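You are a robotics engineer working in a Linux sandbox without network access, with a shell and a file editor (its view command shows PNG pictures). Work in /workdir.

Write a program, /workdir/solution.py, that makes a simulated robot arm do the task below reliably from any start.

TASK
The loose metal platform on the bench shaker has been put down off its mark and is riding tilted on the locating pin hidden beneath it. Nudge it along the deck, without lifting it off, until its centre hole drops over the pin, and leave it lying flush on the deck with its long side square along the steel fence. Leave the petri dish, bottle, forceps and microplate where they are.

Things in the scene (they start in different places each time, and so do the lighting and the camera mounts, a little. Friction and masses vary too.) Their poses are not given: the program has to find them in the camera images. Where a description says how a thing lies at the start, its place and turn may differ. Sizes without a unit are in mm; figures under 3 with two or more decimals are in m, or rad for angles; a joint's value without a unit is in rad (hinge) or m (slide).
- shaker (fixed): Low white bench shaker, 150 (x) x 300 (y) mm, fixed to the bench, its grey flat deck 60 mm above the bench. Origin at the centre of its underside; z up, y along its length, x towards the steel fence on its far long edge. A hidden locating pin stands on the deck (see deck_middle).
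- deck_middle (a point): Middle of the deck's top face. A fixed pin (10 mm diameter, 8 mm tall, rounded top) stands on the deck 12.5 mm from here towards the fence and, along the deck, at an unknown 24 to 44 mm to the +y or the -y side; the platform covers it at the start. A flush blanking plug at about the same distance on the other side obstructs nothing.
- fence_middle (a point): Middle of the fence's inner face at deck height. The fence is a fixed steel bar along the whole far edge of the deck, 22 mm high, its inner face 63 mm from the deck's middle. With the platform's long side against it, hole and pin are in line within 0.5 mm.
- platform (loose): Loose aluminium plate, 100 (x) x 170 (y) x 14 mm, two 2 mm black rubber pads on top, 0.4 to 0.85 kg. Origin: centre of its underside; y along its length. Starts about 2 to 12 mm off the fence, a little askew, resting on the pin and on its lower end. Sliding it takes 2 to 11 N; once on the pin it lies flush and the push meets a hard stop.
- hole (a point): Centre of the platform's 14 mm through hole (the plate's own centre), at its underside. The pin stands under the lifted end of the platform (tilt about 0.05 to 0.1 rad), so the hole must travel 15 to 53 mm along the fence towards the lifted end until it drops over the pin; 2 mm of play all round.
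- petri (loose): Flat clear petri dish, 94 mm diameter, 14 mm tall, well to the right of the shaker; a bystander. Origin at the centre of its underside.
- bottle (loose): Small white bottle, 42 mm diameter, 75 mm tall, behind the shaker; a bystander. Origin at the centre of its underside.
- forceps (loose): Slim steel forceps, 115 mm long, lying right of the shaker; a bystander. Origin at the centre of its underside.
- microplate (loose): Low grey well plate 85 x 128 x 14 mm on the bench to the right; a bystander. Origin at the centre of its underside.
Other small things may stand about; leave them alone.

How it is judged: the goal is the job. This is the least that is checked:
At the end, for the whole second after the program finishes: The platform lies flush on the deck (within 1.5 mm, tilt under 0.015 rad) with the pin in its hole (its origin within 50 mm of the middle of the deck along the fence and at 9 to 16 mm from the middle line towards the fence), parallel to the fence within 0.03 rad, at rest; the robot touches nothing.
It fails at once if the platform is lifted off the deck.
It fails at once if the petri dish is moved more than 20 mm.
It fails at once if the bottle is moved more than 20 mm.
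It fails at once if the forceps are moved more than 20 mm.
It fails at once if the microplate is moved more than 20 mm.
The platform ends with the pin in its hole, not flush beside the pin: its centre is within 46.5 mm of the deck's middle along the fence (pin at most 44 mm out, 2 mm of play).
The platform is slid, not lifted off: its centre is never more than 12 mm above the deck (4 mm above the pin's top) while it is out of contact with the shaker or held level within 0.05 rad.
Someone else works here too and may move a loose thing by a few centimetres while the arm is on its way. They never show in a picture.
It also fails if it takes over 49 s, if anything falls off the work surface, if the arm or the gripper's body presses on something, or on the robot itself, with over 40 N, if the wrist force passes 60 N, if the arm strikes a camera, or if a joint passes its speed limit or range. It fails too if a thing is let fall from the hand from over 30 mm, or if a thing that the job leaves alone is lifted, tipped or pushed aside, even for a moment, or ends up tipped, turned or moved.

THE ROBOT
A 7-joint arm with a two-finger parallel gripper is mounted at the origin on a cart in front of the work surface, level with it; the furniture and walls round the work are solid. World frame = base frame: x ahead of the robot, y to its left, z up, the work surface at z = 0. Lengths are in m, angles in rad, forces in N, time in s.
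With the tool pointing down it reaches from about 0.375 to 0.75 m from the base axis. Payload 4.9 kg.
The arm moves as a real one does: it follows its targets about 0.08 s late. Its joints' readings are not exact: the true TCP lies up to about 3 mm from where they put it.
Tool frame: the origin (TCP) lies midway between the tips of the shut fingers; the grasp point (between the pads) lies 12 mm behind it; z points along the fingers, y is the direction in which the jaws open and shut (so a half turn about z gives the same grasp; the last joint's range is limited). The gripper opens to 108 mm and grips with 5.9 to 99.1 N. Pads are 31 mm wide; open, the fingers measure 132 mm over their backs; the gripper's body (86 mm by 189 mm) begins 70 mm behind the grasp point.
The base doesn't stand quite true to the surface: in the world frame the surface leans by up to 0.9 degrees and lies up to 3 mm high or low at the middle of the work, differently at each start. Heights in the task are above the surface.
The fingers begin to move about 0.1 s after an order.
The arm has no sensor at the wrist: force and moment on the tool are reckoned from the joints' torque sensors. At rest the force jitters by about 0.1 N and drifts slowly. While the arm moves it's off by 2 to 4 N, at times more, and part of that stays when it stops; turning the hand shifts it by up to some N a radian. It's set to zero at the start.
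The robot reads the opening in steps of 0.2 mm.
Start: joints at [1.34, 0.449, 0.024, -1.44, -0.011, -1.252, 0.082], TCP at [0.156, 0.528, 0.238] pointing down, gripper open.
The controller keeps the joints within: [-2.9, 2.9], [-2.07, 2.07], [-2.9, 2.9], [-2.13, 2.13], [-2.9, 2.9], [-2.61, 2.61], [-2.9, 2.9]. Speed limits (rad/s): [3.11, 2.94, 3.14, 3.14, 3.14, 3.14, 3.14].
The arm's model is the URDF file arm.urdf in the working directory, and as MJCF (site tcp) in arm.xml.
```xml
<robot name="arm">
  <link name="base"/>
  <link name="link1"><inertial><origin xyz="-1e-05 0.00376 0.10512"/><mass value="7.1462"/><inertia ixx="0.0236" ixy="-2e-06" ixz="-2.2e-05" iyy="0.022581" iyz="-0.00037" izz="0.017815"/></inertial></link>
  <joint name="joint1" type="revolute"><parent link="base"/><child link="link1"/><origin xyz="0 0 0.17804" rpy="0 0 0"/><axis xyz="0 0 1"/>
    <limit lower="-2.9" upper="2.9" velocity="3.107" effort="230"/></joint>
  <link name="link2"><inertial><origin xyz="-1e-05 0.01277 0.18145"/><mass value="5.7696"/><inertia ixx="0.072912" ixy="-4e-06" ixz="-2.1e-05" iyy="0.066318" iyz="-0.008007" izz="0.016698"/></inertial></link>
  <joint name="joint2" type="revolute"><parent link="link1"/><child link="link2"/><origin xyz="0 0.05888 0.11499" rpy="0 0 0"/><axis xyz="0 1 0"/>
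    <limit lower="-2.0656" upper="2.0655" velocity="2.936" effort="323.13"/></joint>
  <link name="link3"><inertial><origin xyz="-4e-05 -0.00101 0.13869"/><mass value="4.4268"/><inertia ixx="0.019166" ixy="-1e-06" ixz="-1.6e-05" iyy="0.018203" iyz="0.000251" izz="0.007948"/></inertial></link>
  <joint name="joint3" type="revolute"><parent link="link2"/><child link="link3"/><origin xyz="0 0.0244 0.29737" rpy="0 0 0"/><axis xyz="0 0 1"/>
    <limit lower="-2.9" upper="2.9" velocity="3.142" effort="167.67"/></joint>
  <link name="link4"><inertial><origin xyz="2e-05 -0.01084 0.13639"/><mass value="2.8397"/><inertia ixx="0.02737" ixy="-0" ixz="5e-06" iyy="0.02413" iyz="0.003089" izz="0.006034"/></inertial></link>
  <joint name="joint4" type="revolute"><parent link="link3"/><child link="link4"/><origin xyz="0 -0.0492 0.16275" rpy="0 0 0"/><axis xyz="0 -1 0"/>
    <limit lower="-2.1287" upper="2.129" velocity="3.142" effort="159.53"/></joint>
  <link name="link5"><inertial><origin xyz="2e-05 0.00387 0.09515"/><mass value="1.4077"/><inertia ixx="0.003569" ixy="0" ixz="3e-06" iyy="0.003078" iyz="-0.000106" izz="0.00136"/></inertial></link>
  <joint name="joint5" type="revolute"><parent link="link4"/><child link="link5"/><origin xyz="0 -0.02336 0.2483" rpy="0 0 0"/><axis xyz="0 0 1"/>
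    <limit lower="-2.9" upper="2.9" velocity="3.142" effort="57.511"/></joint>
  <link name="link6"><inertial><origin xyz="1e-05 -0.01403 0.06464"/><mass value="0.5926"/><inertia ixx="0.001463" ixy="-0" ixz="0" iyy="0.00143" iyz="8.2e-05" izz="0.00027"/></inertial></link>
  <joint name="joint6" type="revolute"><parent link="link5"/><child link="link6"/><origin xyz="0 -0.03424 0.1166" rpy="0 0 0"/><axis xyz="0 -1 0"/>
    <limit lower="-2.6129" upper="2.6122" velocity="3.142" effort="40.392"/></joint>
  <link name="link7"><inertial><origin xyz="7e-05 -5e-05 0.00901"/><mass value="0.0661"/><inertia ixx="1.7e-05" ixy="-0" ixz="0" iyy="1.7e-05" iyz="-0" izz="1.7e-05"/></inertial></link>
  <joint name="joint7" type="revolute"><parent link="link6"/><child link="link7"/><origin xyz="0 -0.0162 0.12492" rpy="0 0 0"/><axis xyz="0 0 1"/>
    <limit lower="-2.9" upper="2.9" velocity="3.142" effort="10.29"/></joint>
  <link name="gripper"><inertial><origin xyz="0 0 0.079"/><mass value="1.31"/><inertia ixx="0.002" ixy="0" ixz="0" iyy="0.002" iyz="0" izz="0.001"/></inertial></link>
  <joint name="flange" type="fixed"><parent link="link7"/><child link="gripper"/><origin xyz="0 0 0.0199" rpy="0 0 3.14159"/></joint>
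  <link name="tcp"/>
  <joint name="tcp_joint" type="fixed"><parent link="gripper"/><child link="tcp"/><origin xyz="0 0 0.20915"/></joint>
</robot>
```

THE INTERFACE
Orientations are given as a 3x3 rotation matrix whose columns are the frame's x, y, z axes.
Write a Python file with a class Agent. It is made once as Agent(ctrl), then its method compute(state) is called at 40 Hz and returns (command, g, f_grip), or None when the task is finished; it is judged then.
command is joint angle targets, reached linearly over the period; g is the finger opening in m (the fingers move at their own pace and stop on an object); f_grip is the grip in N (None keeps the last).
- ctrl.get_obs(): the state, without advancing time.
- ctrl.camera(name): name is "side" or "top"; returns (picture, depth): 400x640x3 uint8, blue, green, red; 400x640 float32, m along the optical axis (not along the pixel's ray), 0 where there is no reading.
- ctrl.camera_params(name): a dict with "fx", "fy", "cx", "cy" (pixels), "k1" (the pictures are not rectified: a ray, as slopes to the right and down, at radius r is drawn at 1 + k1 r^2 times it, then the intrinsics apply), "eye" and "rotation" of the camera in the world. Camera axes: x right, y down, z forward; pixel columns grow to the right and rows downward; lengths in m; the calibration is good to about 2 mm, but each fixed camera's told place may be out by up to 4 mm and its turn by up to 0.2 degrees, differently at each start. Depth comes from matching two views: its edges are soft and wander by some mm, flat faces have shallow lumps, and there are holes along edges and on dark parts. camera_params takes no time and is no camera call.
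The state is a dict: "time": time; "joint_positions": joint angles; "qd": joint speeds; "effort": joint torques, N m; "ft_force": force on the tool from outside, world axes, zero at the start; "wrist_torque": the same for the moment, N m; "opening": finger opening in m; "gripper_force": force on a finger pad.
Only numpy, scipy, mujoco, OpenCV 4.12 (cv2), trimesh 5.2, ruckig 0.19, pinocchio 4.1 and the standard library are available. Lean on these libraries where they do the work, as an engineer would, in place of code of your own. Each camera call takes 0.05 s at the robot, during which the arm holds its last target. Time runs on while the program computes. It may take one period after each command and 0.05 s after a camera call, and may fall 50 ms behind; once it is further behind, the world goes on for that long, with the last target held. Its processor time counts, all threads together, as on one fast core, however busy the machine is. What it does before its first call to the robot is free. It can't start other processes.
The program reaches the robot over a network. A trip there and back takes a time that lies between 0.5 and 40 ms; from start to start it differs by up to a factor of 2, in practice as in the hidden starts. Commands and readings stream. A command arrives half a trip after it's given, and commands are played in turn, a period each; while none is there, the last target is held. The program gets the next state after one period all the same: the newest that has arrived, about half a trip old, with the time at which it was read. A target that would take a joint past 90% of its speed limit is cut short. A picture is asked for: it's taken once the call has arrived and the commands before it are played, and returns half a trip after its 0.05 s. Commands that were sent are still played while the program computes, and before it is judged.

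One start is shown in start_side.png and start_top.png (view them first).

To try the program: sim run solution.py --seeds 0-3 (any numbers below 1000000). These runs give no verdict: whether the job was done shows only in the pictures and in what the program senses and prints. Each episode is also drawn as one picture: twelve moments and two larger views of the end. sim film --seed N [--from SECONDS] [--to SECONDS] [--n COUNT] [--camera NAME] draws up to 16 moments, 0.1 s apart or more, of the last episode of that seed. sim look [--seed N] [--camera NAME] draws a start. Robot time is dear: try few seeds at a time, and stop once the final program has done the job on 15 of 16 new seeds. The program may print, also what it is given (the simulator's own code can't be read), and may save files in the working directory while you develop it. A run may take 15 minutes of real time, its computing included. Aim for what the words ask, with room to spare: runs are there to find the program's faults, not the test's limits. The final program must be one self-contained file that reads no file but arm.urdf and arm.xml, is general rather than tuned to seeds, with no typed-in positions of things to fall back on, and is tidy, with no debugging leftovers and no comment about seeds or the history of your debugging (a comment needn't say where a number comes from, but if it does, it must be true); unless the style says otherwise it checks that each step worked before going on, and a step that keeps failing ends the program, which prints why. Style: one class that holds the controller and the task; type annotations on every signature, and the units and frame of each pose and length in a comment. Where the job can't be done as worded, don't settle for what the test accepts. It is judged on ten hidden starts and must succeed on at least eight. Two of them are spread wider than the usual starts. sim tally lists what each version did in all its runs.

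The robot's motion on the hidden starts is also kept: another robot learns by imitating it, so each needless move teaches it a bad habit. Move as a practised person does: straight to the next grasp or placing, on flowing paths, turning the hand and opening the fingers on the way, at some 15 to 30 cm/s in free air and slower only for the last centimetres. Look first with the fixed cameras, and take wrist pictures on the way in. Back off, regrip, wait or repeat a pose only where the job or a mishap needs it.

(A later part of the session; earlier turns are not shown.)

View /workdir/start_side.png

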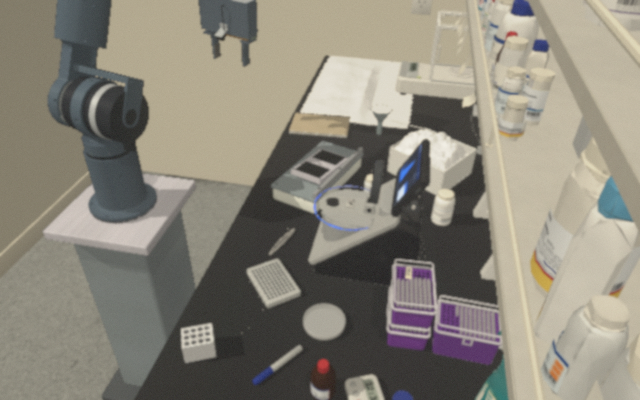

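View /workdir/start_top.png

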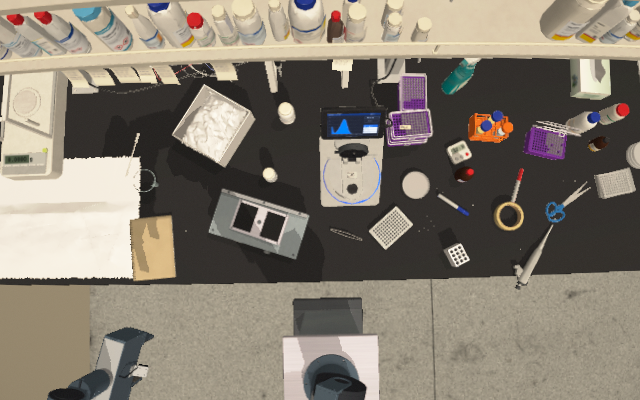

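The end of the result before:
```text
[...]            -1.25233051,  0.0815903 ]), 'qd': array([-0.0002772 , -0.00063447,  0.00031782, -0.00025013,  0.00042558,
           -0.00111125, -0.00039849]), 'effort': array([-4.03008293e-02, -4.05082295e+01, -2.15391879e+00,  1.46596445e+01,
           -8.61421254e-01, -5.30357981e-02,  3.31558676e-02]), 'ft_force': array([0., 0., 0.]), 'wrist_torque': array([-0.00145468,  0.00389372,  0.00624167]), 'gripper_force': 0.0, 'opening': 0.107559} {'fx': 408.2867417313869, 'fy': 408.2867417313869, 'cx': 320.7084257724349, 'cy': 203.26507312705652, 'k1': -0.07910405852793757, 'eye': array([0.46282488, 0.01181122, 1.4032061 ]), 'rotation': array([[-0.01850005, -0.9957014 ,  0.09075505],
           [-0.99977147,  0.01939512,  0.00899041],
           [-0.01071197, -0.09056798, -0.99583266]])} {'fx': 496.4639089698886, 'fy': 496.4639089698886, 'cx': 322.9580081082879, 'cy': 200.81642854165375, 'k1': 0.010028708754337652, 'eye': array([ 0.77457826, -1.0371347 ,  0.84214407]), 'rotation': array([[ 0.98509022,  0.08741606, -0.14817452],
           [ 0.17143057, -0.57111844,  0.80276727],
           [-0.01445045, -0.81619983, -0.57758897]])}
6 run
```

```bash
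cd /workdir; cat > v.py <<'E'
import numpy as np,pickle,glob,cv2
def proj(p,P):
    c=(P-p['eye'])@p['rotation']; xy=c[...,:2]/c[...,2:]; xy=xy*(1+p['k1']*(xy**2).sum(-1,keepdims=True))
    return xy*[p['fx'],p['fy']]+[p['cx'],p['cy']]
def cloud(p,D):
    v,u=np.mgrid[:400,:640]; xd=np.stack([(u-p['cx'])/p['fx'],(v-p['cy'])/p['fy']],-1); x=xd.copy()
    for _ in range(8): x=xd/(1+p['k1']*(x**2).sum(-1,keepdims=True))
    return np.concatenate([x,np.ones((400,640,1))],-1)*D[...,None]@p['rotation'].T+p['eye']
if __name__=='__main__':
  rows=[]
  for f in sorted(glob.glob('data/c*.pkl')):
    d=pickle.load(open(f,'rb')); r=[]
    for n in('top','side'):
        im,D=d[n][0]; P=cloud(d[n+'_p'],D); u,v=proj(d[n+'_p'],np.array([.52,.23,.06])).astype(int)
        z=cv2.applyColorMap(np.clip((P[...,2]-.03)/.07*255,0,255).astype('uint8'),cv2.COLORMAP_TURBO); z[D==0]=0
        for a in(im,z): r.append(cv2.resize(a[v-55:v+55,u-70:u+70],None,fx=3.5,fy=3.5,interpolation=cv2.INTER_NEAREST))
    rows.append(np.hstack(r))
  cv2.imwrite('a.png',np.vstack(rows[:3]));cv2.imwrite('b.png',np.vstack(rows[3:6]))
E
python v.py
```

View /workdir/a.png

View /workdir/b.png

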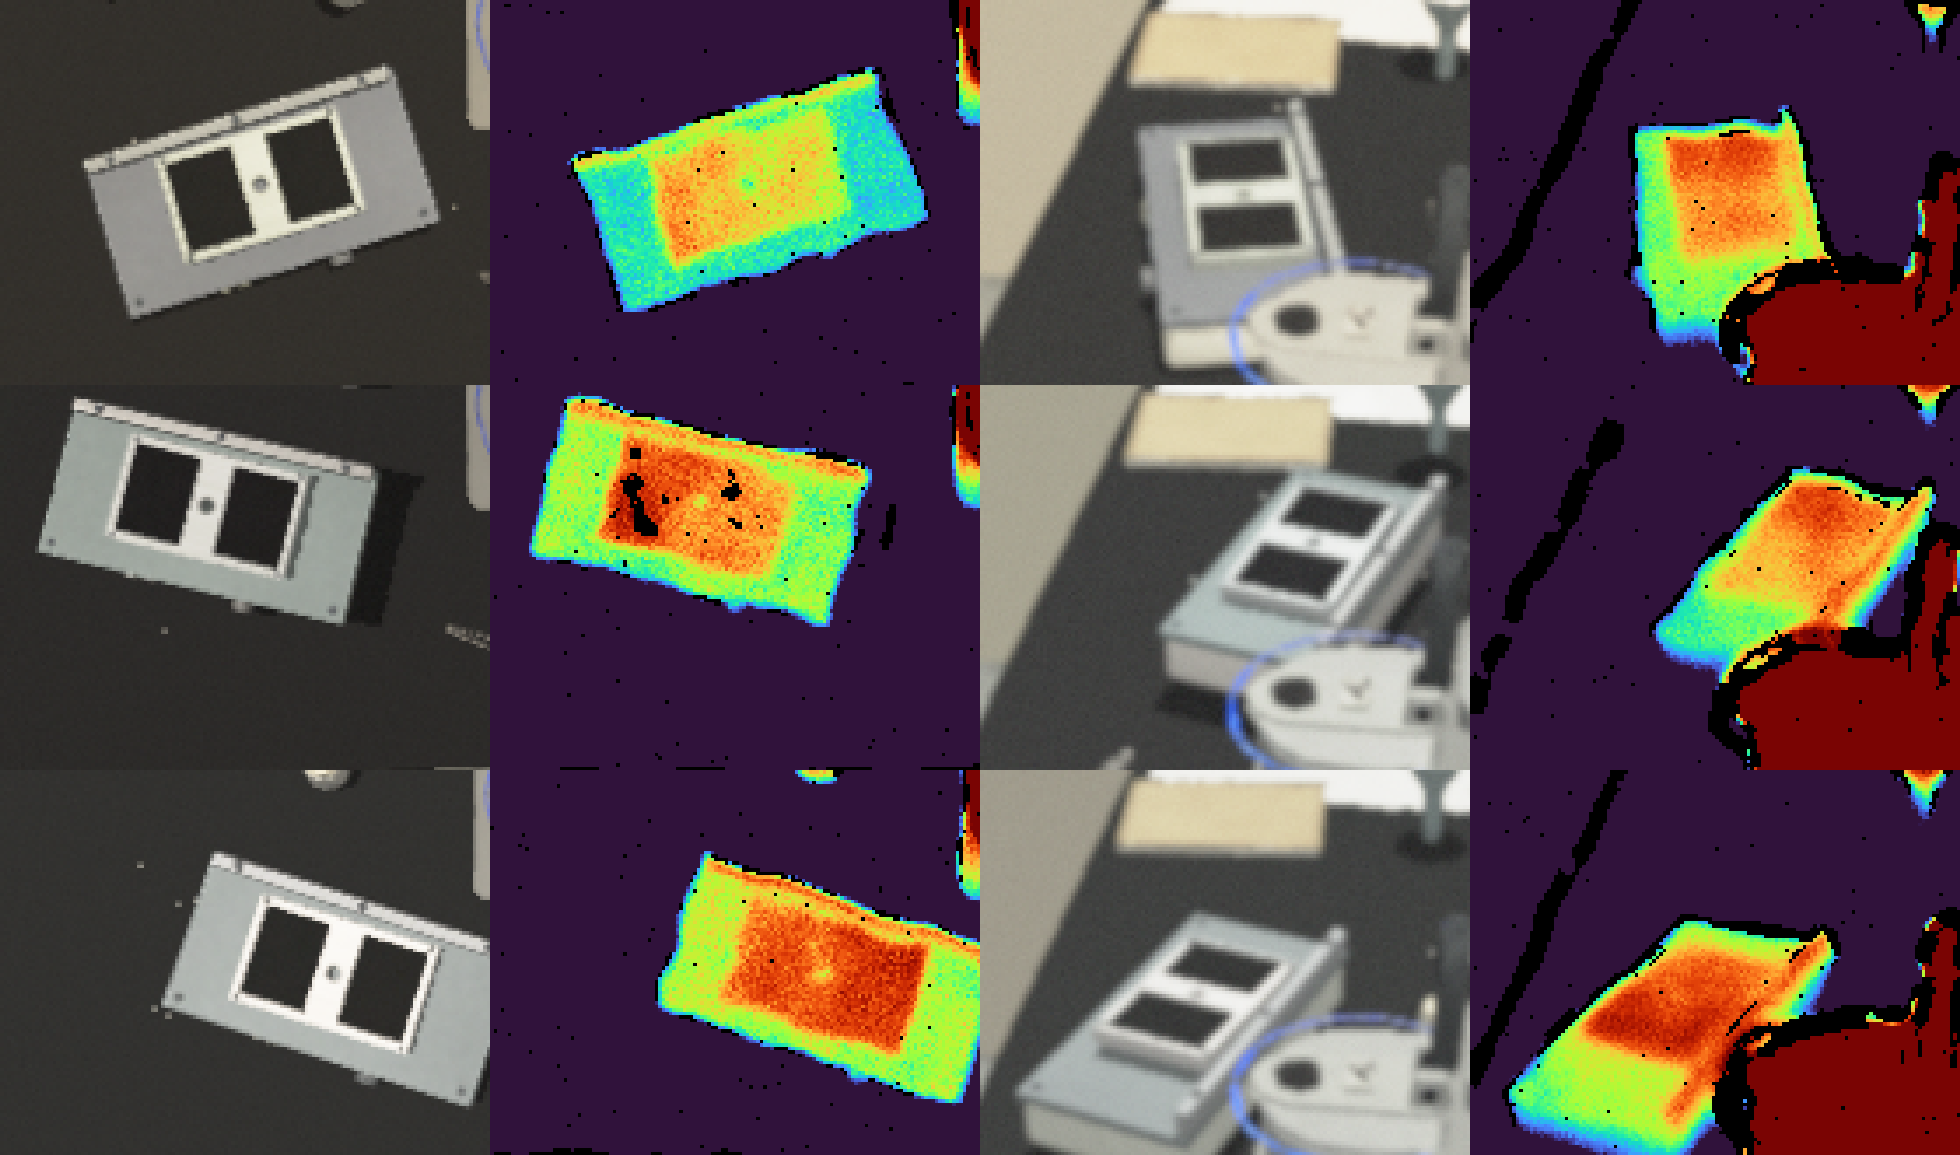

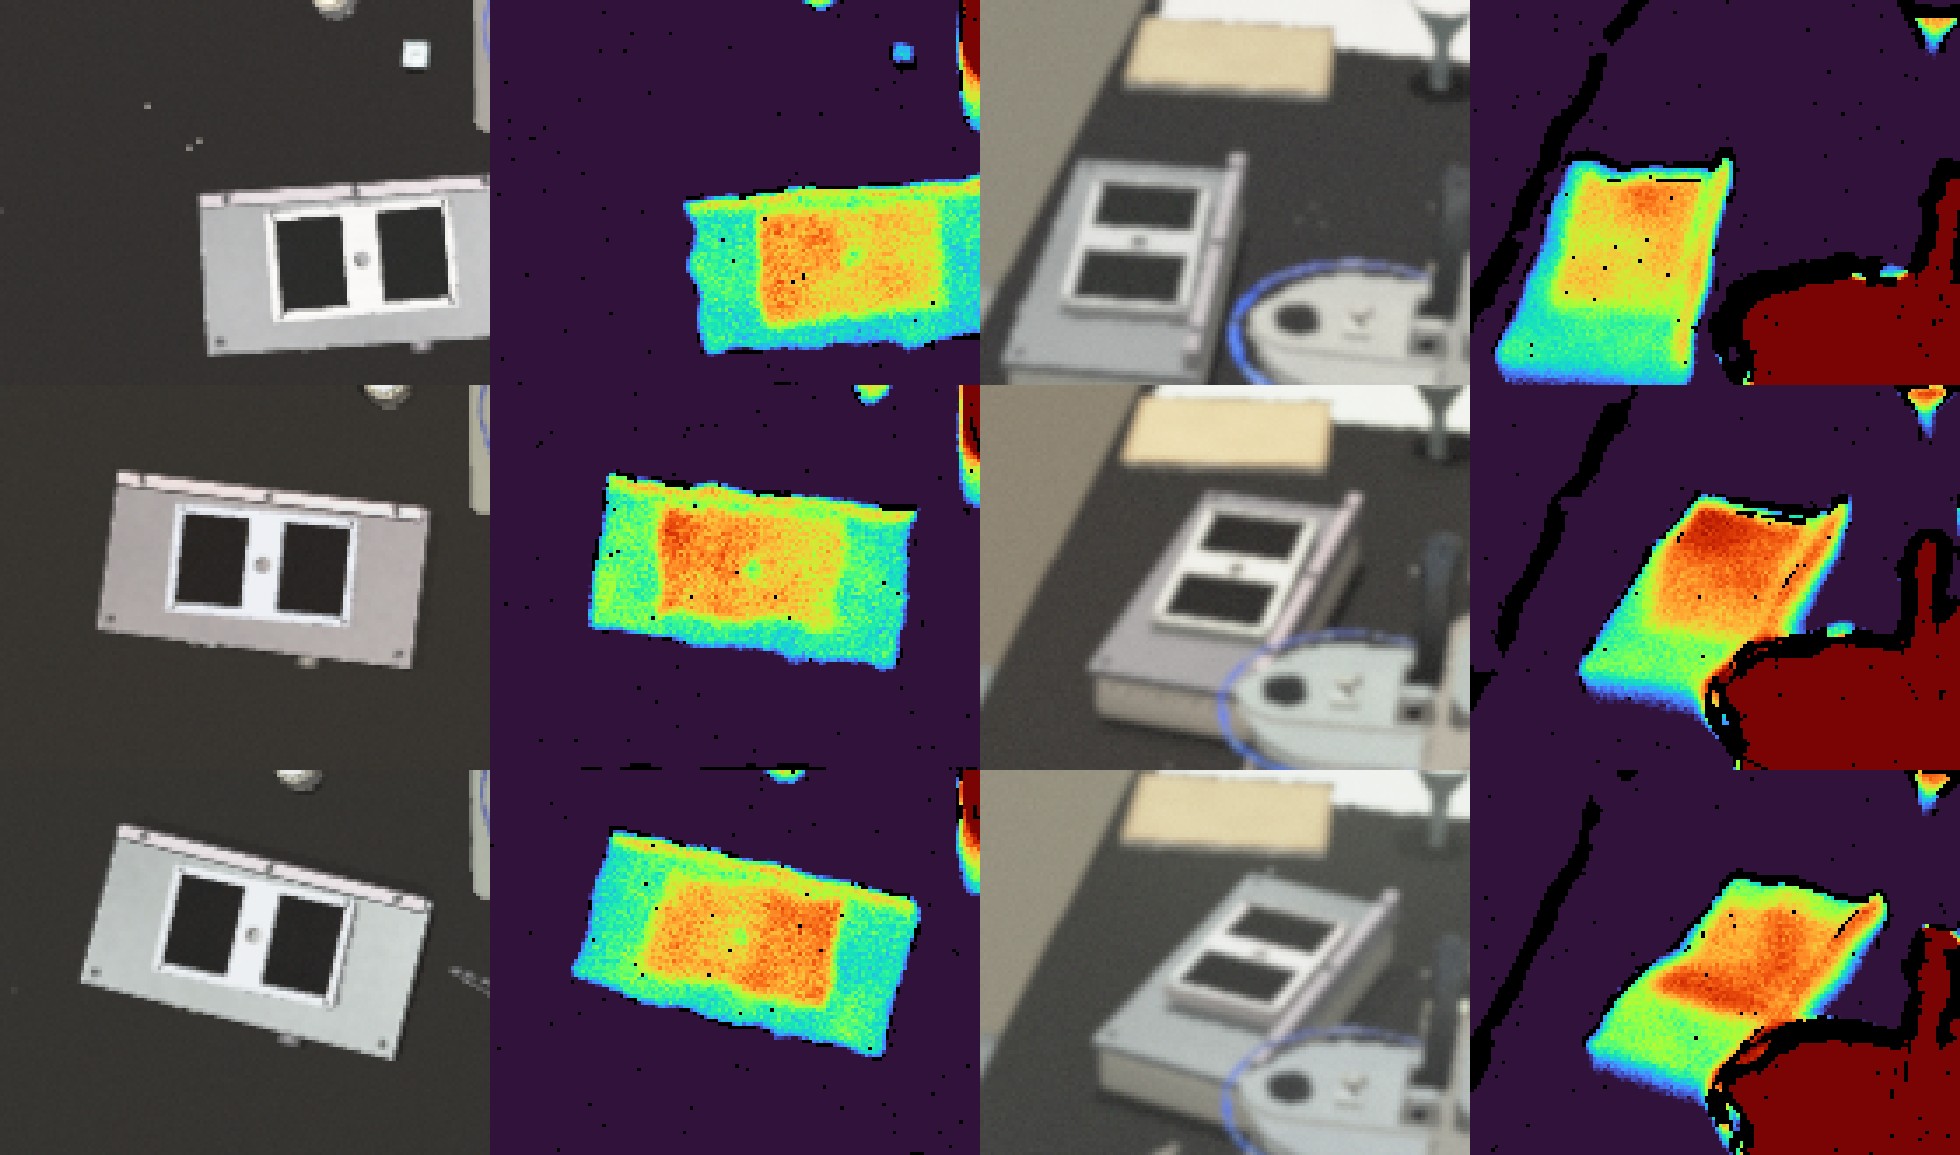

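```bash
cd /workdir; cat > v2.py <<'E'
from v import *
def plane(Q):
    A=np.c_[Q[:,:2],np.ones(len(Q))]; k=np.ones(len(Q),bool)
    for t in(.015,.008,.005,.004,.004):
        c=np.linalg.lstsq(A[k],Q[k,2],rcond=None)[0]; k=abs(A@c-Q[:,2])<t
    return c,np.std((A@c-Q[:,2])[k])
rows=[]
for f in sorted(glob.glob('data/c*.pkl')):
    d=pickle.load(open(f,'rb'))
    for n in('side','top'):
        im,D=d[n][0]; p=d[n+'_p'];P=cloud(p,D)
        m=(D>0)&(abs(P[...,2])<.025)&(P[...,0]>.38)&(P[...,0]<.85)&(abs(P[...,1]-.1)<.4)
        c,s=plane(P[m]); r=np.hypot(P[...,0],P[...,1])
        m2=(D>0)&(abs(P[...,2])<.025)&(r>.1)&(abs(P[...,0])<.15)&(abs(P[...,1])<.15)
        print(f[5:7],n,'slope',c[:2].round(4),'z@mid',round(1e3*c@[.55,.1,1],1),'sd',round(s*1e3,1),'cart',np.round(1e3*np.median(P[m2][:,2]),1),m2.sum(),'frame diff',np.std((D-d[n][1][1])[m&(d[n][1][1]>0)]).round(4))
    h=P[...,2]-(P[...,0]*c[0]+P[...,1]*c[1]+c[2]); M=((h>.045)&(h<.1)&(D>0)).astype('uint8')
    M=cv2.morphologyEx(cv2.morphologyEx(M,cv2.MORPH_CLOSE,np.ones((3,3))),cv2.MORPH_OPEN,np.ones((9,9)))
    n_,L,st,ce=cv2.connectedComponentsWithStats(M); u,v=proj(p,np.array([.52,.2,.06])).astype(int)
    i=np.argmin(np.hypot(*(ce[1:]-[u,v]).T))+1
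    (x,y),(a,b),an=cv2.minAreaRect((P[L==i][:,:2][D[L==i]>0]*1000).astype('f4'))
    if a>b: an-=90
    print('   ',x,y,a,b,an); an=np.radians(an)
    gx,gy=np.mgrid[100:-100:-.5,175:-175:-.5]
    W=np.stack([x+gx*np.cos(an)-gy*np.sin(an),y+gx*np.sin(an)+gy*np.cos(an),0*gx+80+1e3*c@[x/1e3,y/1e3,1]],-1)/1e3
    uv=proj(p,W).astype('f4'); imm=np.mean([k[0] for k in d['top']],0).astype('uint8')
    rows.append(cv2.remap(imm,uv[...,0],uv[...,1],cv2.INTER_CUBIC))
cv2.imwrite('a.png',np.vstack([np.hstack(rows[i:i+2]) for i in(0,2,4)]))
E
python v2.py
```

View /workdir/a.png

```text
c0 side slope [-0.0137 -0.0042] z@mid 1.2 sd 2.0 cart 8.5 3295 frame diff 0.0052
c0 top slope [-0.0113  0.0004] z@mid -7.2 sd 2.1 cart -0.5 3139 frame diff 0.0049
    526.0682373046875 218.99581909179688 157.3368682861328 298.7434387207031 16.88727378845215
c1 side slope [0.0045 0.0157] z@mid 0.4 sd 2.0 cart -4.8 3614 frame diff 0.0053
c1 top slope [0.0043 0.0111] z@mid 1.2 sd 2.1 cart -2.1 3238 frame diff 0.0047
    590.9057006835938 269.6243896484375 302.9542541503906 157.20111083984375 -15.201225280761719
c2 side slope [-0.0059  0.0105] z@mid 8.6 sd 2.0 cart 8.7 3633 frame diff 0.005
c2 top slope [-0.0012  0.008 ] z@mid 7.3 sd 2.1 cart 5.9 3081 frame diff 0.0047
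    507.9583435058594 144.97372436523438 298.1625061035156 152.0380096435547 -17.313812255859375
c3 side slope [0.0142 0.0001] z@mid -4.6 sd 2.1 cart -12.1 3319 frame diff 0.0054
c3 top slope [0.0118 0.0004] z@mid -4.2 sd 2.1 cart -10.9 3045 frame diff 0.0049
    453.854248046875 124.43241119384766 150.90040588378906 301.8224182128906 3.7990572452545166
c4 side slope [-0.0031  0.0151] z@mid 1.9 sd 2.0 cart -0.8 3497 frame diff 0.0058
c4 top slope [-0.0014  0.0112] z@mid -4.5 sd 2.1 cart -4.5 3014 frame diff 0.005
    529.3660888671875 221.68511962890625 300.7743225097656 153.67831420898438 -7.308204650878906
c5 side slope [-0.0062 -0.    ] z@mid 3.6 sd 2.0 cart 8.2 3626 frame diff 0.0055
c5 top slope [-0.0114 -0.0041] z@mid -3.9 sd 2.1 cart 1.6 2848 frame diff 0.0049
    544.2289428710938 226.33023071289062 301.0721740722656 155.1843719482422 -14.952239990234375
```

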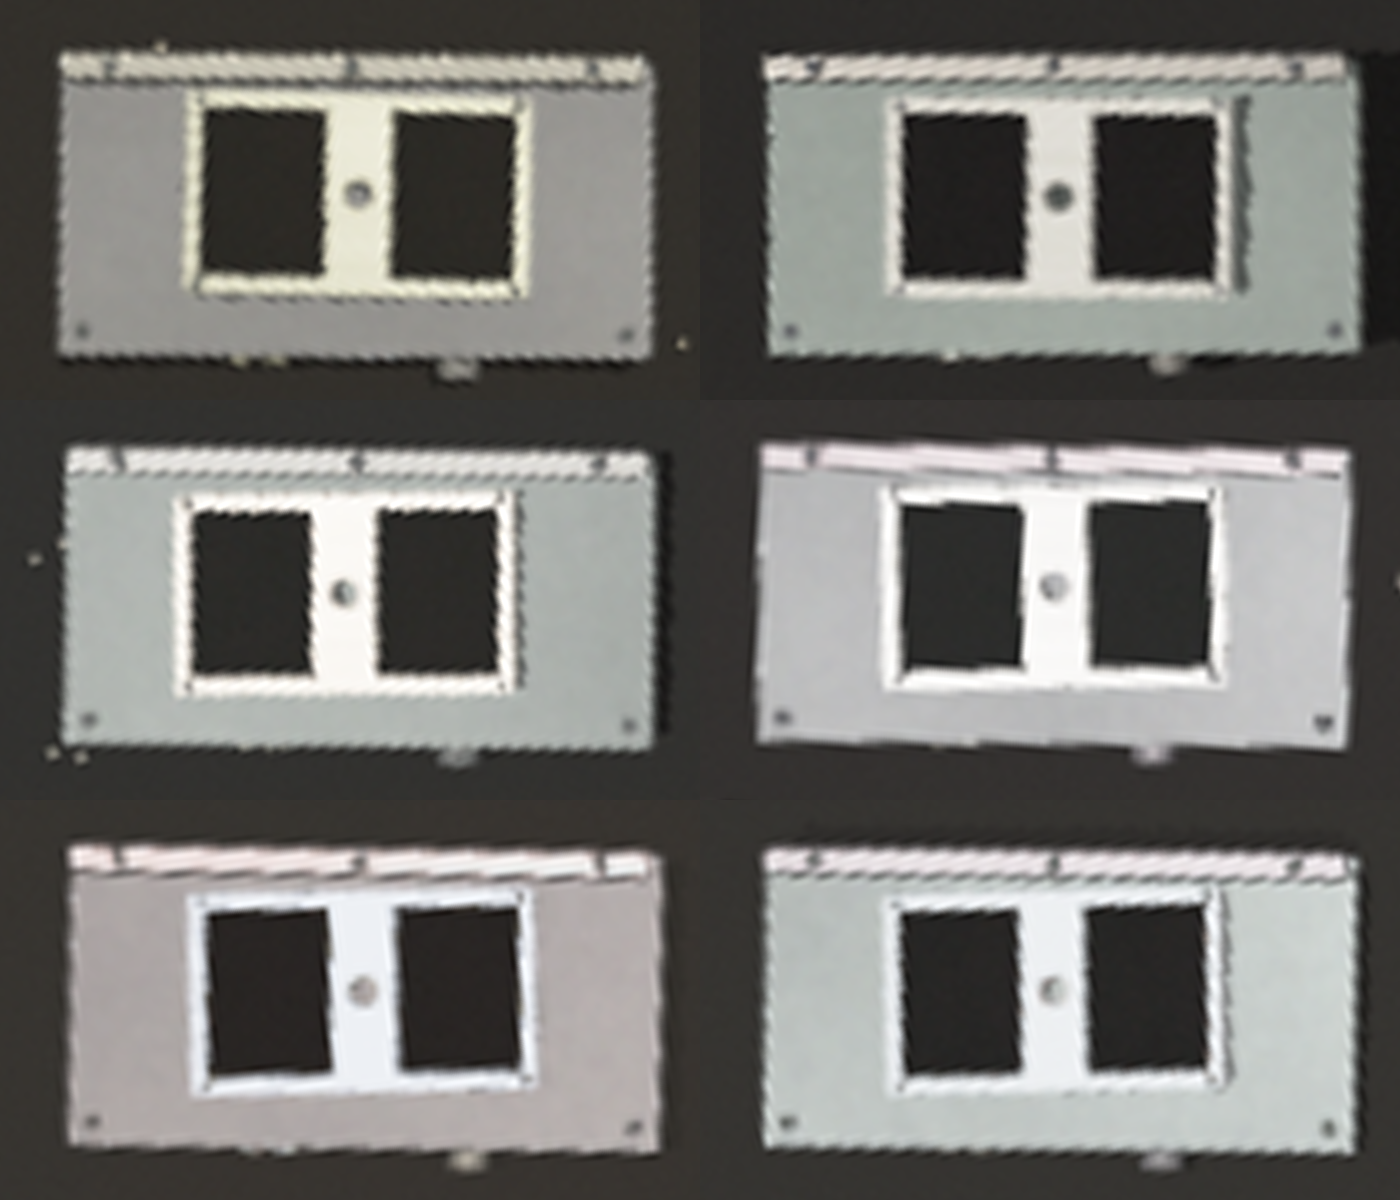

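```bash
cd /workdir; cat > solution.py <<'E'
"""Seat the shaker's platform on its locating pin.

The open fingers straddle the near corner of the platform's low end. One finger guides the long
side against the fence while the other pushes the end, until the hole drops over the pin.

Units are m, rad, N and s. Frames:
  world     the robot's base frame.
  deck      origin in the middle of the deck's top face, x to the fence, y along it, z up.
  platform  origin in the middle of the plate, x across it towards the fence, y along it.
A planar pose is (x, y, yaw).
"""
from typing import Any, Callable, Generator, Optional

import cv2
import mujoco
import numpy as np
from scipy.ndimage import map_coordinates
from scipy.optimize import least_squares
from scipy.spatial.transform import Rotation

Array = np.ndarray
View = dict[str, Any]
Command = tuple[Array, float, float]
Steps = Generator[Command, None, Any]

DT = 0.025  # s, control period

# Shaker, m.
DECK_HALF = np.array([0.075, 0.150])  # half sizes in the deck frame
DECK_HEIGHT = 0.060  # above the bench
FENCE_X, FENCE_HEIGHT = 0.063, 0.022  # inner face and top in the deck frame
PIN_X, PIN_Y_RANGE = 0.0125, (0.024, 0.044)  # deck frame; y on either side

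# Platform, m, in the platform frame.
PLATE_HALF = np.array([0.050, 0.085])
PAD_HALF, PAD_Y = np.array([0.041, 0.031]), 0.047  # the black pads, measured in the top picture
PAD_TOP = 0.016  # above the underside


class TaskError(Exception):
    """A step cannot be done; the message says why."""


class Agent:
    def __init__(self, ctrl: Any) -> None:
        self.ctrl = ctrl

    # ---------------------------------------------------------------- geometry

    @staticmethod
    def turn(yaw: float) -> Array:
        """Rotation matrix about z by yaw (rad)."""
        c, s = np.cos(yaw), np.sin(yaw)
        return np.array([[c, -s, 0.0], [s, c, 0.0], [0.0, 0.0, 1.0]])

    @classmethod
    def place(cls, pose: Array, points: Array) -> Array:
        """Points (m) of a frame at the planar pose, in that frame's parent."""
        return points @ cls.turn(pose[2]).T + [pose[0], pose[1], 0.0]

    def to_world(self, points: Array) -> Array:
        """Deck-frame points (m) in the world frame."""
        return points @ self.deck_axes.T + self.deck_origin

    def to_deck(self, points: Array) -> Array:
        """World points (m) in the deck frame."""
        return (points - self.deck_origin) @ self.deck_axes

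    # ---------------------------------------------------------------- vision

    def snap(self, name: str) -> View:
        """A camera's parameters together with a new grey picture and depth map (m)."""
        picture, depth = self.ctrl.camera(name)
        grey = cv2.cvtColor(picture, cv2.COLOR_BGR2GRAY).astype(np.float32)
        return dict(self.ctrl.camera_params(name), grey=grey, depth=depth)

    @staticmethod
    def project(view: View, points: Array) -> tuple[Array, Array]:
        """Pixel (row, column) on the first axis, and depth (m), of world points (m)."""
        local = (points - view["eye"]) @ view["rotation"]
        x, y = local[..., 0] / local[..., 2], local[..., 1] / local[..., 2]
        gain = 1 + view["k1"] * (x * x + y * y)
        pixels = np.stack([y * gain * view["fy"] + view["cy"], x * gain * view["fx"] + view["cx"]])
        return pixels, local[..., 2]

    @staticmethod
    def cloud(view: View, rows: Array, columns: Array) -> Array:
        """World points (m) seen at those of the given pixels that have a depth reading."""
        depth = view["depth"][rows, columns]
        valid = depth > 0
        drawn = np.c_[(columns[valid] - view["cx"]) / view["fx"], (rows[valid] - view["cy"]) / view["fy"]]
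        rays = drawn
        for _ in range(5):
            rays = drawn / (1 + view["k1"] * np.sum(rays**2, axis=1, keepdims=True))
        return (np.c_[rays, np.ones(len(rays))] * depth[valid, None]) @ view["rotation"].T + view["eye"]

    def sample(self, view: View, points: Array) -> tuple[Array, Array]:
        """Brightness at world points (m), and whether something stands well in front of each."""
        pixels, depth = self.project(view, points)
        seen = map_coordinates(view["depth"], pixels, order=0)
        return map_coordinates(view["grey"], pixels, order=1), (seen > 0) & (seen < depth - 0.03)

    @staticmethod
    def fit_plane(points: Array) -> Array:
        """(a, b, c) of the plane z = a x + b y + c (m) through most of the points."""
        terms = np.c_[points[:, :2], np.ones(len(points))]
        keep = np.ones(len(points), bool)
        for tolerance in (0.015, 0.008, 0.005, 0.005):
            plane = np.linalg.lstsq(terms[keep], points[keep, 2], rcond=None)[0]
            keep = np.abs(terms @ plane - points[:, 2]) < tolerance
        return plane

    def bench_plane(self, view: View) -> Array:
        """The bench within the arm's reach as this camera sees it: z = a x + b y + c (world, m)."""
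        points = self.cloud(view, *np.mgrid[:400:3, :640:3].reshape(2, -1))
        reach = np.hypot(points[:, 0], points[:, 1])
        return self.fit_plane(points[(np.abs(points[:, 2]) < 0.025) & (points[:, 0] > 0.35) & (reach < 0.9)])

    @staticmethod
    def outline(half: Array, y: float, z: float, spacing: float) -> tuple[Array, Array]:
        """Points (m) along the sides of a level rectangle about (0, y, z), and outward normals."""
        points, normals = [], []
        for axis in (0, 1):
            reach = half[1 - axis] - 0.006
            for along in np.linspace(-reach, reach, int(2 * reach / spacing)):
                for normal in (np.eye(3)[axis], -np.eye(3)[axis]):
                    points.append(normal * half[axis] + along * np.eye(3)[1 - axis] + [0.0, y, z])
                    normals.append(normal)
        return np.array(points), np.array(normals)

    def fit_edges(self, view: View, pose: Array, points: Array, normals: Array) -> tuple[Array, float]:
        """Refine the planar pose (deck frame) of edges that get brighter along their normals.

        Points (m) and normals are in the object's frame. Also returns the share of them found.
        """
        for reach in (0.009, 0.005):
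            offsets = np.arange(-reach, reach + 1e-6, 0.0005)
            scans = self.place(pose, points[:, None] + offsets[:, None] * normals[:, None])
            grey, hidden = self.sample(view, self.to_world(scans))
            rise = np.diff(grey, axis=1)
            weight = np.clip(rise - 0.4 * rise.max(axis=1, keepdims=True), 1e-9, None)
            shift = weight @ (offsets[1:] - 0.00025) / weight.sum(axis=1)
            found = ~hidden.any(axis=1) & (rise.max(axis=1) > 2.0)
            if found.sum() < 10:
                return pose, 0.0
            lever = points[:, 0] * normals[:, 1] - points[:, 1] * normals[:, 0]
            terms = np.c_[normals[:, :2], lever][found]
            fit = least_squares(lambda step: terms @ step - shift[found], np.zeros(3), lambda _: terms,
                                loss="cauchy", f_scale=0.001, x_scale=[1, 1, 10], ftol=1e-4)
            pose = pose + self.turn(pose[2]) @ fit.x
        return pose, np.sum(np.abs(fit.fun) < 0.002) / len(points)

    def set_deck(self, pose: Array, bench: Array) -> None:
        """Put the deck frame at a planar pose (world) over the bench plane z = a x + b y + c (m)."""
        self.deck_origin = np.array([pose[0], pose[1], bench @ [pose[0], pose[1], 1.0] + DECK_HEIGHT])
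        self.deck_axes = Rotation.from_rotvec([bench[1], -bench[0], 0.0]).as_matrix() @ self.turn(pose[2])

    def find_deck(self, view: View, bench: Array) -> None:
        """Set the deck frame from the shaker's footprint in the depth map, refined on its edges."""
        cell = 0.005
        x, y = np.mgrid[0.2:0.95:cell, -0.75:0.75:cell]
        level = bench[0] * x + bench[1] * y + bench[2] + DECK_HEIGHT + 0.01
        pixels, depth = self.project(view, np.stack([x, y, level], axis=-1))
        above = depth - map_coordinates(view["depth"], pixels, order=0)
        at_level = (np.abs(above) < 0.022).astype(np.float32)
        grid = np.mgrid[-37:38, -37:38].transpose(1, 2, 0) * cell
        candidates = []
        for yaw in np.radians(np.arange(-87, 90, 3)):
            outside = np.max(np.abs(grid @ self.turn(yaw)[:2, :2]) - DECK_HALF, axis=-1)
            box, ring = outside < 0, (outside > 0.004) & (outside < 0.02)
            score = cv2.filter2D(at_level, -1, (box / box.sum() - 0.6 * ring / ring.sum()).astype(np.float32))
            best = score.argmax()
            candidates.append((score.flat[best], x.flat[best], y.flat[best], yaw))
        score, *pose = max(candidates)
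        if score < 0.6:
            raise TaskError("the shaker is not to be seen")
        self.set_deck(np.array(pose), bench)
        points, normals = self.outline(DECK_HALF, 0.0, 0.0, 0.004)
        points[points[:, 0] > FENCE_X, 2] = FENCE_HEIGHT
        step, share = self.fit_edges(view, np.zeros(3), points, -normals)
        if share < 0.35:
            raise TaskError("the shaker's edges are not to be seen")
        self.set_deck(pose + self.turn(pose[2]) @ step, bench)
        print('deck',score,share)

    def find_platform(self, view: View) -> Optional[Array]:
        """The platform's planar pose in the deck frame, from its pads; None if they are hidden."""
        cell, height = 0.002, PAD_TOP + 0.004
        x, y = np.mgrid[-50:41, -85:86] * cell
        grey, hidden = self.sample(view, self.to_world(np.stack([x, y, np.full_like(x, height)], axis=-1)))
        dark, bright = np.percentile(grey[~hidden], [5, 90])
        tone = np.clip(2 * (grey - dark) / (bright - dark) - 1, -1, 1) * ~hidden
        grid = np.mgrid[-33:34, -48:49].transpose(1, 2, 0) * cell
        candidates = []
        for yaw in np.arange(-0.3, 0.31, 0.06):
            local = np.abs(grid @ self.turn(yaw)[:2, :2])
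            pads = np.all(np.abs(local - [0.0, PAD_Y]) < PAD_HALF, axis=-1)
            metal = np.all(local < PLATE_HALF, axis=-1) & ~pads
            score = cv2.filter2D(tone, -1, metal / metal.sum() - pads / pads.sum(), borderType=cv2.BORDER_CONSTANT)
            best = score.argmax()
            candidates.append((score.flat[best], x.flat[best], y.flat[best], yaw))
        pose = np.array(max(candidates)[1:])
        pads = [self.outline(PAD_HALF, y, height, 0.003) for y in (-PAD_Y, PAD_Y)]
        pose, share = self.fit_edges(view, pose, *map(np.vstack, zip(*pads)))
        print('plat',max(candidates)[0],share)
        return pose if share > 0.25 else None

    def surface(self, view: View, points: Array) -> Array:
        """What the depth map shows (deck frame, m) at the pixels of deck-frame points (m)."""
        pixels = np.rint(self.project(view, self.to_world(points))[0]).astype(int)
        return self.to_deck(self.cloud(view, *pixels.reshape(2, -1)))

    def platform_tilt(self, view: View, pose: Array) -> float:
        """Slope (rad) of the platform at a planar pose (deck frame); positive if its +y end is up."""
        x, y = np.mgrid[-0.036:0.0361:0.003, -0.072:0.0721:0.003]
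        top = self.surface(view, self.place(pose, np.stack([x, y, np.full_like(x, PAD_TOP)], axis=-1)))
        return self.fit_plane(top[np.abs(top[:, 2] - PAD_TOP) < 0.03])
E
cat > t1.py <<'E'
import pickle,glob,time,numpy as np
from solution import *
class C:
    def __init__(s,d): s.d=d; s.i=0
    def camera(s,n): return s.d[n][s.i]
    def camera_params(s,n): return s.d[n+'_p']
np.set_printoptions(precision=4,suppress=True)
for f in sorted(glob.glob('data/c*.pkl')):
  c=C(pickle.load(open(f,'rb')))
  for c.i in (0,1):
    a=Agent(c); v=a.snap('top'); t=time.process_time(); b=a.bench_plane(v); a.find_deck(v,b); t1=time.process_time(); p=a.find_platform(v); t2=time.process_time()
    s=a.snap('side'); print(f[5:7],a.deck_origin,np.arctan2(a.deck_axes[1,0],a.deck_axes[0,0]).round(4),p,a.platform_tilt(v,p),a.platform_tilt(s,p),round(t1-t,3),round(t2-t1,3))
    print('    side',a.find_platform(s), a.bench_plane(s),b)
E
OMP_NUM_THREADS=1 python t1.py
```

```text
deck 0.9244024 0.9764150943396226
plat 1.7677278828921787 0.9935897435897436
c0 [0.5231 0.2174 0.0547] 0.288 [ 0.0058 -0.0032 -0.0175] [0.0201 0.0557 0.0198] [0.0134 0.0489 0.0293] 0.27 0.04
plat 1.4483494580912117 0.717948717948718
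    side [ 0.01   -0.0066 -0.0233] [-0.0123  0.0019  0.0091] [-0.0164  0.0037  0.0025]
deck 0.9244024 0.9764150943396226
plat 1.7673063504738493 0.9935897435897436
c0 [0.5231 0.2173 0.0549] 0.2881 [ 0.0058 -0.0031 -0.0176] [0.0615 0.0536 0.0198] [0.0151 0.0438 0.0286] 0.281 0.054
plat 1.4163461122927794 0.7115384615384616
    side [ 0.0099 -0.0072 -0.0226] [-0.0119  0.0022  0.0088] [-0.0178  0.0037  0.0034]
deck 0.891399 0.9764150943396226
plat 1.7495437439047816 1.0
c1 [0.5875 0.2677 0.0643] -0.2615 [ 0.0042 -0.0018 -0.0082] [0.0008 0.0721 0.0202] [0.051  0.0759 0.0175] 0.256 0.046
plat 1.4300915251954045 0.7628205128205128
    side [ 0.001  -0.0045  0.0278] [ 0.0072  0.0191 -0.0041] [0.0004 0.0135 0.0004]
deck 0.9179063 0.9764150943396226
plat 1.7487931528658927 1.0
c1 [0.5875 0.2677 0.0642] -0.2615 [ 0.0041 -0.0018 -0.0082] [-0.0107  0.0821  0.0199] [0.0498 0.1172 0.018 ] 0.277 0.039
plat 1.4303859945215192 0.7628205128205128
    side [ 0.001  -0.0044  0.027 ] [ 0.0041  0.0184 -0.0025] [0.0005 0.0138 0.0003]
deck 0.90818036 0.9858490566037735
plat 1.7919067946456386 0.9551282051282052
c2 [0.5071 0.1423 0.0685] -0.3118 [0.0035 0.006  0.0147] [ 0.0026 -0.0488  0.0201] [ 0.0328 -0.0972  0.0195] 0.283 0.041
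plat 1.4240768874920453 0.6538461538461539
    side [ 0.0019  0.0007 -0.0059] [-0.0031  0.0143  0.0098] [-0.0033  0.01    0.0087]
deck 0.9215359 0.9858490566037735
plat 1.7917012460217876 0.9487179487179487
c2 [0.5071 0.1423 0.0684] -0.3118 [0.0035 0.006  0.0148] [ 0.0068 -0.047   0.0202] [ 0.0786 -0.0952  0.0189] 0.272 0.042
plat 1.426760792381771 0.6602564102564102
    side [ 0.0018  0.0008 -0.0066] [-0.0019  0.0133  0.0088] [-0.003   0.0097  0.0086]
deck 0.93894845 0.9811320754716981
plat 1.7632936871457197 1.0
c3 [0.4554 0.1247 0.0559] 0.0545 [ 0.0061 -0.0027  0.0207] [0.0149 0.0443 0.0199] [0.045  0.0406 0.0187] 0.282 0.055
plat 1.4975656061728708 0.782051282051282
    side [ 0.0096 -0.0016  0.0338] [ 0.0168  0.0051 -0.013 ] [ 0.0076  0.004  -0.008 ]
deck 0.9478446 0.9811320754716981
plat 1.7623018995097388 1.0
c3 [0.4554 0.1247 0.0558] 0.0545 [ 0.0061 -0.0028  0.0206] [0.0431 0.0584 0.0197] [0.0546 0.0417 0.0183] 0.287 0.039
plat 1.4972613203598095 0.8012820512820513
    side [ 0.0098 -0.0064  0.0336] [ 0.017   0.0057 -0.013 ] [ 0.008   0.0038 -0.0083]
deck 0.9199555 0.9811320754716981
plat 1.736074281783085 1.0
c4 [0.5287 0.2171 0.0581] -0.1374 [ 0.0046 -0.0019  0.03  ] [0.0285 0.0628 0.019 ] [-0.0307  0.0736  0.027 ] 0.26 0.039
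plat 1.4245744831464273 0.6730769230769231
    side [-0.0011  0.0031  0.0643] [-0.0001  0.0184  0.0013] [-0.0047  0.0148 -0.0026]
deck 0.92106724 0.9811320754716981
plat 1.7361109664463887 1.0
c4 [0.5287 0.2171 0.0583] -0.1373 [ 0.0046 -0.0019  0.03  ] [0.0467 0.0487 0.0191] [0.0028 0.1045 0.0278] 0.267 0.042
plat 1.4315397877929477 0.7115384615384616
    side [-0.0009  0.0029  0.0605] [0.001  0.0182 0.0007] [-0.0054  0.0152 -0.0021]
deck 0.9299611 0.9905660377358491
plat 1.735866707515163 0.9102564102564102
c5 [0.5428 0.2245 0.057 ] -0.2708 [0.0055 0.0005 0.0351] [ 0.0169 -0.0414  0.0217] [ 0.0816 -0.0415  0.0247] 0.255 0.039
plat 1.4297436777558974 0.6858974358974359
    side [0.0024 0.0072 0.    ] [-0.0082  0.0042  0.009 ] [-0.0145 -0.0009  0.0051]
deck 0.92346495 0.9905660377358491
plat 1.7358018369330301 0.9102564102564102
c5 [0.5428 0.2245 0.0572] -0.2707 [0.0055 0.0005 0.035 ] [-0.0007 -0.0509  0.0213] [ 0.042  -0.0529  0.0252] 0.251 0.038
plat 1.4302539496335605 0.6858974358974359
    side [0.0025 0.007  0.0012] [-0.0086  0.0041  0.0096] [-0.0157 -0.0007  0.0059]
```

```bash
cd /workdir; cp solution.py vis.py; cat > dev1_tail.py <<'E'

import pickle
class Agent(Agent):
    def __init__(self, ctrl):
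        self.ctrl=ctrl
        self.model=mujoco.MjModel.from_xml_path('arm.xml'); self.data=mujoco.MjData(self.model)
        self.steps=self.run(); self.log=[]; self.pics={}; self.phase=''
    def fk(self,q):
        self.data.qpos[:]=q; mujoco.mj_kinematics(self.model,self.data); mujoco.mj_comPos(self.model,self.data)
        return self.data.site_xpos[0].copy(), self.data.site_xmat[0].reshape(3,3).copy()
    def hand(self,yaw): return self.deck_axes@self.turn(yaw)@np.diag([-1,1,-1.])
    def go(self,p,R):
        self.p=p.copy(); self.R=R; J=np.zeros((6,7))
        for _ in range(3):
            x,M=self.fk(self.q); mujoco.mj_jacSite(self.model,self.data,J[:3],J[3:],0)
            e=np.r_[self.to_world(p)-x,Rotation.from_matrix(R@M.T).as_rotvec()]
            self.q=self.q+J.T@np.linalg.solve(J@J.T+1e-5*np.eye(6),e)
        return self.q.copy(),0.1,60.
    def compute(self,st):
        self.st=st
        try: c=next(self.steps)
        except StopIteration:
            pickle.dump(dict(log=self.log,pics=self.pics,o=self.deck_origin,ax=self.deck_axes),open('data/r%d.pkl'%int(self.pics['top0']['eye'][0]*1e6),'wb')); return None
        self.log.append((self.phase,st['time'],self.p.copy(),self.to_deck(self.fk(st['joint_positions'])[0]),st['ft_force']@self.deck_axes,st['gripper_force'],st['opening'],st['wrist_torque']@self.deck_axes,self.q.copy()))
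        return c
    def F(self): return self.st['ft_force']@self.deck_axes
    def wait(self,n):
        for _ in range(n): yield self.go(self.p,self.R)
    def line(self,p,T,R=None):
        p0=self.p.copy(); n=int(T/DT)
        for i in range(1,n+1):
            u=i/n; yield self.go(p0+(p-p0)*u*u*(3-2*u),self.R)
    def run(self):
        v=self.pics['top0']=self.snap('top'); sv=self.pics['side0']=self.snap('side')
        b=self.bench_plane(v); bs=self.bench_plane(sv); self.find_deck(v,b); pose=self.find_platform(v)
        t=[self.platform_tilt(w,pose)[1] for w in(v,sv)]; s=np.sign(sum(t)); print('id',int(v['eye'][0]*1e6),self.deck_origin,pose,t,b,bs)
        self.q=self.st['joint_positions'].copy(); x,R0=self.fk(self.q); p0=self.to_deck(x)
        th=s*np.radians(25); u=np.array([-np.sin(abs(th)),s*np.cos(th),0]); n=np.array([np.cos(th),np.sin(th),0])
        c=np.array([-.05,-s*.085,0])+ (0.1*np.sin(abs(th))*np.array([1,0,0])+0.1*np.cos(th)*np.array([0,s,0]))/2-.0155*n
        H=self.place(pose,c-[.012,s*.012,0])+[0,0,.045]
        R1=min((self.hand(th),self.hand(th+np.pi)),key=lambda R:Rotation.from_matrix(R@R0.T).magnitude())
        rv=Rotation.from_matrix(R1@R0.T).as_rotvec(); print('turn',rv)
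        P=[p0,p0+(H-p0)*[.4,.4,0],H+[0,0,.08],H]; self.phase='app'; N=100
        for i in range(1,N+1):
            w=i/N; w=w*w*(3-2*w)
            yield self.go((1-w)**3*P[0]+3*w*(1-w)**2*P[1]+3*w*w*(1-w)*P[2]+w**3*P[3],Rotation.from_rotvec(rv*w).as_matrix()@R0)
        self.pics['top1']=self.snap('top'); self.pics['side1']=self.snap('side'); p2=self.find_platform(self.pics['top1']); print('hover',p2)
        if p2 is not None and np.hypot(*(p2-pose)[:2])>.004:
            pose=p2; H=self.place(pose,c-[.012,s*.012,0])+[0,0,.045]; yield from self.line(H,.6)
        self.phase='down'; yield from self.line(H-[0,0,.03],.7); yield from self.wait(4)
        f0=self.F(); self.phase='touch'
        while self.F()[2]-f0[2]<8 and self.p[2]>-.015: yield self.go(self.p-[0,0,.008*DT],self.R)
        z=self.to_deck(self.fk(self.st['joint_positions'])[0])[2]; print('deck z',z,'world',self.to_world(np.r_[self.p[:2],z]))
        self.phase='up'; yield from self.line(np.r_[self.p[:2],z+.005],.3); yield from self.wait(6)
        f0=self.F(); self.phase='x'; y1=self.p[1]+s*.008; x0=self.p[0]
        while self.p[0]<x0+.04:
            f=f0-self.F()
            if f[0]>20: break
            yield self.go(self.p+[.010*DT,s*.005*DT*(s*(y1-self.p[1])>0),0],self.R)
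        self.phase='hold'; yield from self.wait(8)
        self.phase='back'
        while (f0-self.F())[0]>5: yield self.go(self.p-[.004*DT,0,0],self.R)
        self.phase='y'; y0=self.p[1]
        while s*(self.p[1]-y0)<.07 and s*(f0-self.F())[1]<22: yield self.go(self.p+[0,s*.015*DT,0],self.R)
        self.phase='hold2'; yield from self.wait(8)
        self.phase='out'; yield from self.line(self.p-[.004,s*.005,0],.3); yield from self.line(self.p+[0,0,.045],.6); yield from self.wait(4)
        self.pics['top2']=self.snap('top'); self.pics['side2']=self.snap('side'); p2=self.find_platform(self.pics['top2']); print('end',p2)
        if p2 is not None: print([self.platform_tilt(self.pics[k],p2) for k in('top2','side2')])
E
cat vis.py dev1_tail.py > dev1.py; sim run dev1.py --seeds 0-3; ls pics data
```

```text
seed 0: ran (17.06 s, 0.08 s of it while the program computed)
  peaks (forces smoothed over 0.04 s; joint_speed as a share of its limit): {'wrist_N': 25.89, 'joint_speed': 0.43}
  printed:
    deck 0.90818036 0.9858490566037735
    plat 1.7919067946456386 0.9551282051282052
    id 484970 [0.50714279 0.14233681 0.06852311] [0.00348485 0.00603086 0.01468521] [np.float64(-0.04881215411350425), np.float64(-0.06688540861541581)] [-0.00325457  0.01004399  0.00874401] [-0.00170096  0.01423303  0.00894575]
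    turn [ 0.01099466 -0.00267815  1.10942756]
    plat 1.2166091093233882 0.8974358974358975
    hover [0.00339078 0.00623012 0.011109  ]
    deck z -0.00422896499745747 world [0.47683788 0.21880802 0.06516065]
    plat 1.0798151945370194 0.7884615384615384
    end [ 0.0126372  -0.03488452  0.00545308]
    [array([ 0.0236183 , -0.01415008,  0.01447709]), array([ 0.04275203, -0.02801725,  0.01331438])]
seed 1: ran (15.24 s, 0.14 s of it while the program computed)
  peaks (forces smoothed over 0.04 s; joint_speed as a share of its limit): {'wrist_N': 25.07, 'joint_speed': 0.22}
  printed:
    deck 0.9244024 0.9764150943396226
    plat 1.7677278828921787 0.9935897435897436
    id 503972 [0.52308681 0.21736881 0.05471044] [ 0.00580932 -0.00316105 -0.01753979] [np.float64(0.05565123455983549), np.float64(0.04639748805586584)] [-0.01638035  0.00369127  0.00247642] [-0.0130757   0.00266041  0.00981665]
    turn [-0.0005864   0.01667336 -0.55971534]
    plat 0.7193336542841356 0.41025641025641024
    hover [ 0.0066956  -0.00308126 -0.02025001]
    deck z 0.007090403363136463 world [0.49230844 0.14517196 0.06203953]
    plat 0.4420562471788827 0.2564102564102564
    end [ 0.01274277  0.03312573 -0.00757287]
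    [array([-0.58141596,  0.01924905,  0.04518741]), array([-0.0914636 ,  0.00696968,  0.02624821])]
seed 2: ran (16.94 s, 0.14 s of it while the program computed)
  peaks (forces smoothed over 0.04 s; joint_speed as a share of its limit): {'wrist_N': 26.18, 'joint_speed': 0.19}
  printed:
    deck 0.891399 0.9764150943396226
    plat 1.7495437439047816 1.0
    id 467675 [0.58747646 0.26766756 0.06428606] [ 0.00415249 -0.00175866 -0.00819317] [np.float64(0.07214026079026203), np.float64(0.06982172600618058)] [0.00042359 0.01346961 0.00043183] [ 0.00763093  0.01838676 -0.00451576]
    turn [ 0.01235798  0.00691996 -1.10922909]
    plat 1.013041991468519 0.5576923076923077
    hover [ 0.00477958 -0.00154137 -0.01268652]
    deck z -0.0013834307512750727 world [0.52258306 0.22342415 0.06227903]
    plat 0.7136587256628847 0.33974358974358976
    end [ 0.01302643  0.03794423 -0.01578049]
    [array([ 0.01961038, -0.05926625,  0.01688824]), array([-0.03372995, -0.0465911 ,  0.01621678])]
seed 3: ran (16.82 s, 0.14 s of it while the program computed)
  peaks (forces smoothed over 0.04 s; joint_speed as a share of its limit): {'wrist_N': 26.0, 'joint_speed': 0.23}
  printed:
    deck 0.93894845 0.9811320754716981
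    plat 1.7632936871457197 1.0
    id 466057 [0.45538417 0.12467095 0.05594364] [ 0.00610563 -0.00274728  0.02069301] [np.float64(0.04429534168324736), np.float64(0.05793365543875434)] [ 0.00761191  0.00399708 -0.00802102] [ 0.01685021  0.00573608 -0.01301437]
    turn [ 0.00689653 -0.00578738 -0.79313404]
    plat 1.1168240881565963 0.6602564102564102
    hover [ 0.0066962  -0.00268613  0.02315946]
    deck z 0.0006703585955338147 world [0.41124103 0.06006246 0.05601975]
    plat 0.8882363851905849 0.5833333333333334
    end [ 0.01216112  0.0333483  -0.01191719]
    [array([-0.05371942,  0.00626569,  0.01496538]), array([0.03148094, 0.00076291, 0.01288986])]
seed 0 drawn, picture: /workdir/pics/film_10_0.png
seed 1 drawn, picture: /workdir/pics/film_10_1.png
seed 2 drawn, picture: /workdir/pics/film_10_2.png
seed 3 drawn, picture: /workdir/pics/film_10_3.png
4 run
data:
c0_503972.pkl
c1_467675.pkl
c2_484970.pkl
c3_466057.pkl
c4_462824.pkl
c5_500767.pkl
r466057.pkl
r467675.pkl
r484970.pkl
r503972.pkl

pics:
film_10_0.png
film_10_1.png
film_10_2.png
film_10_3.png
```

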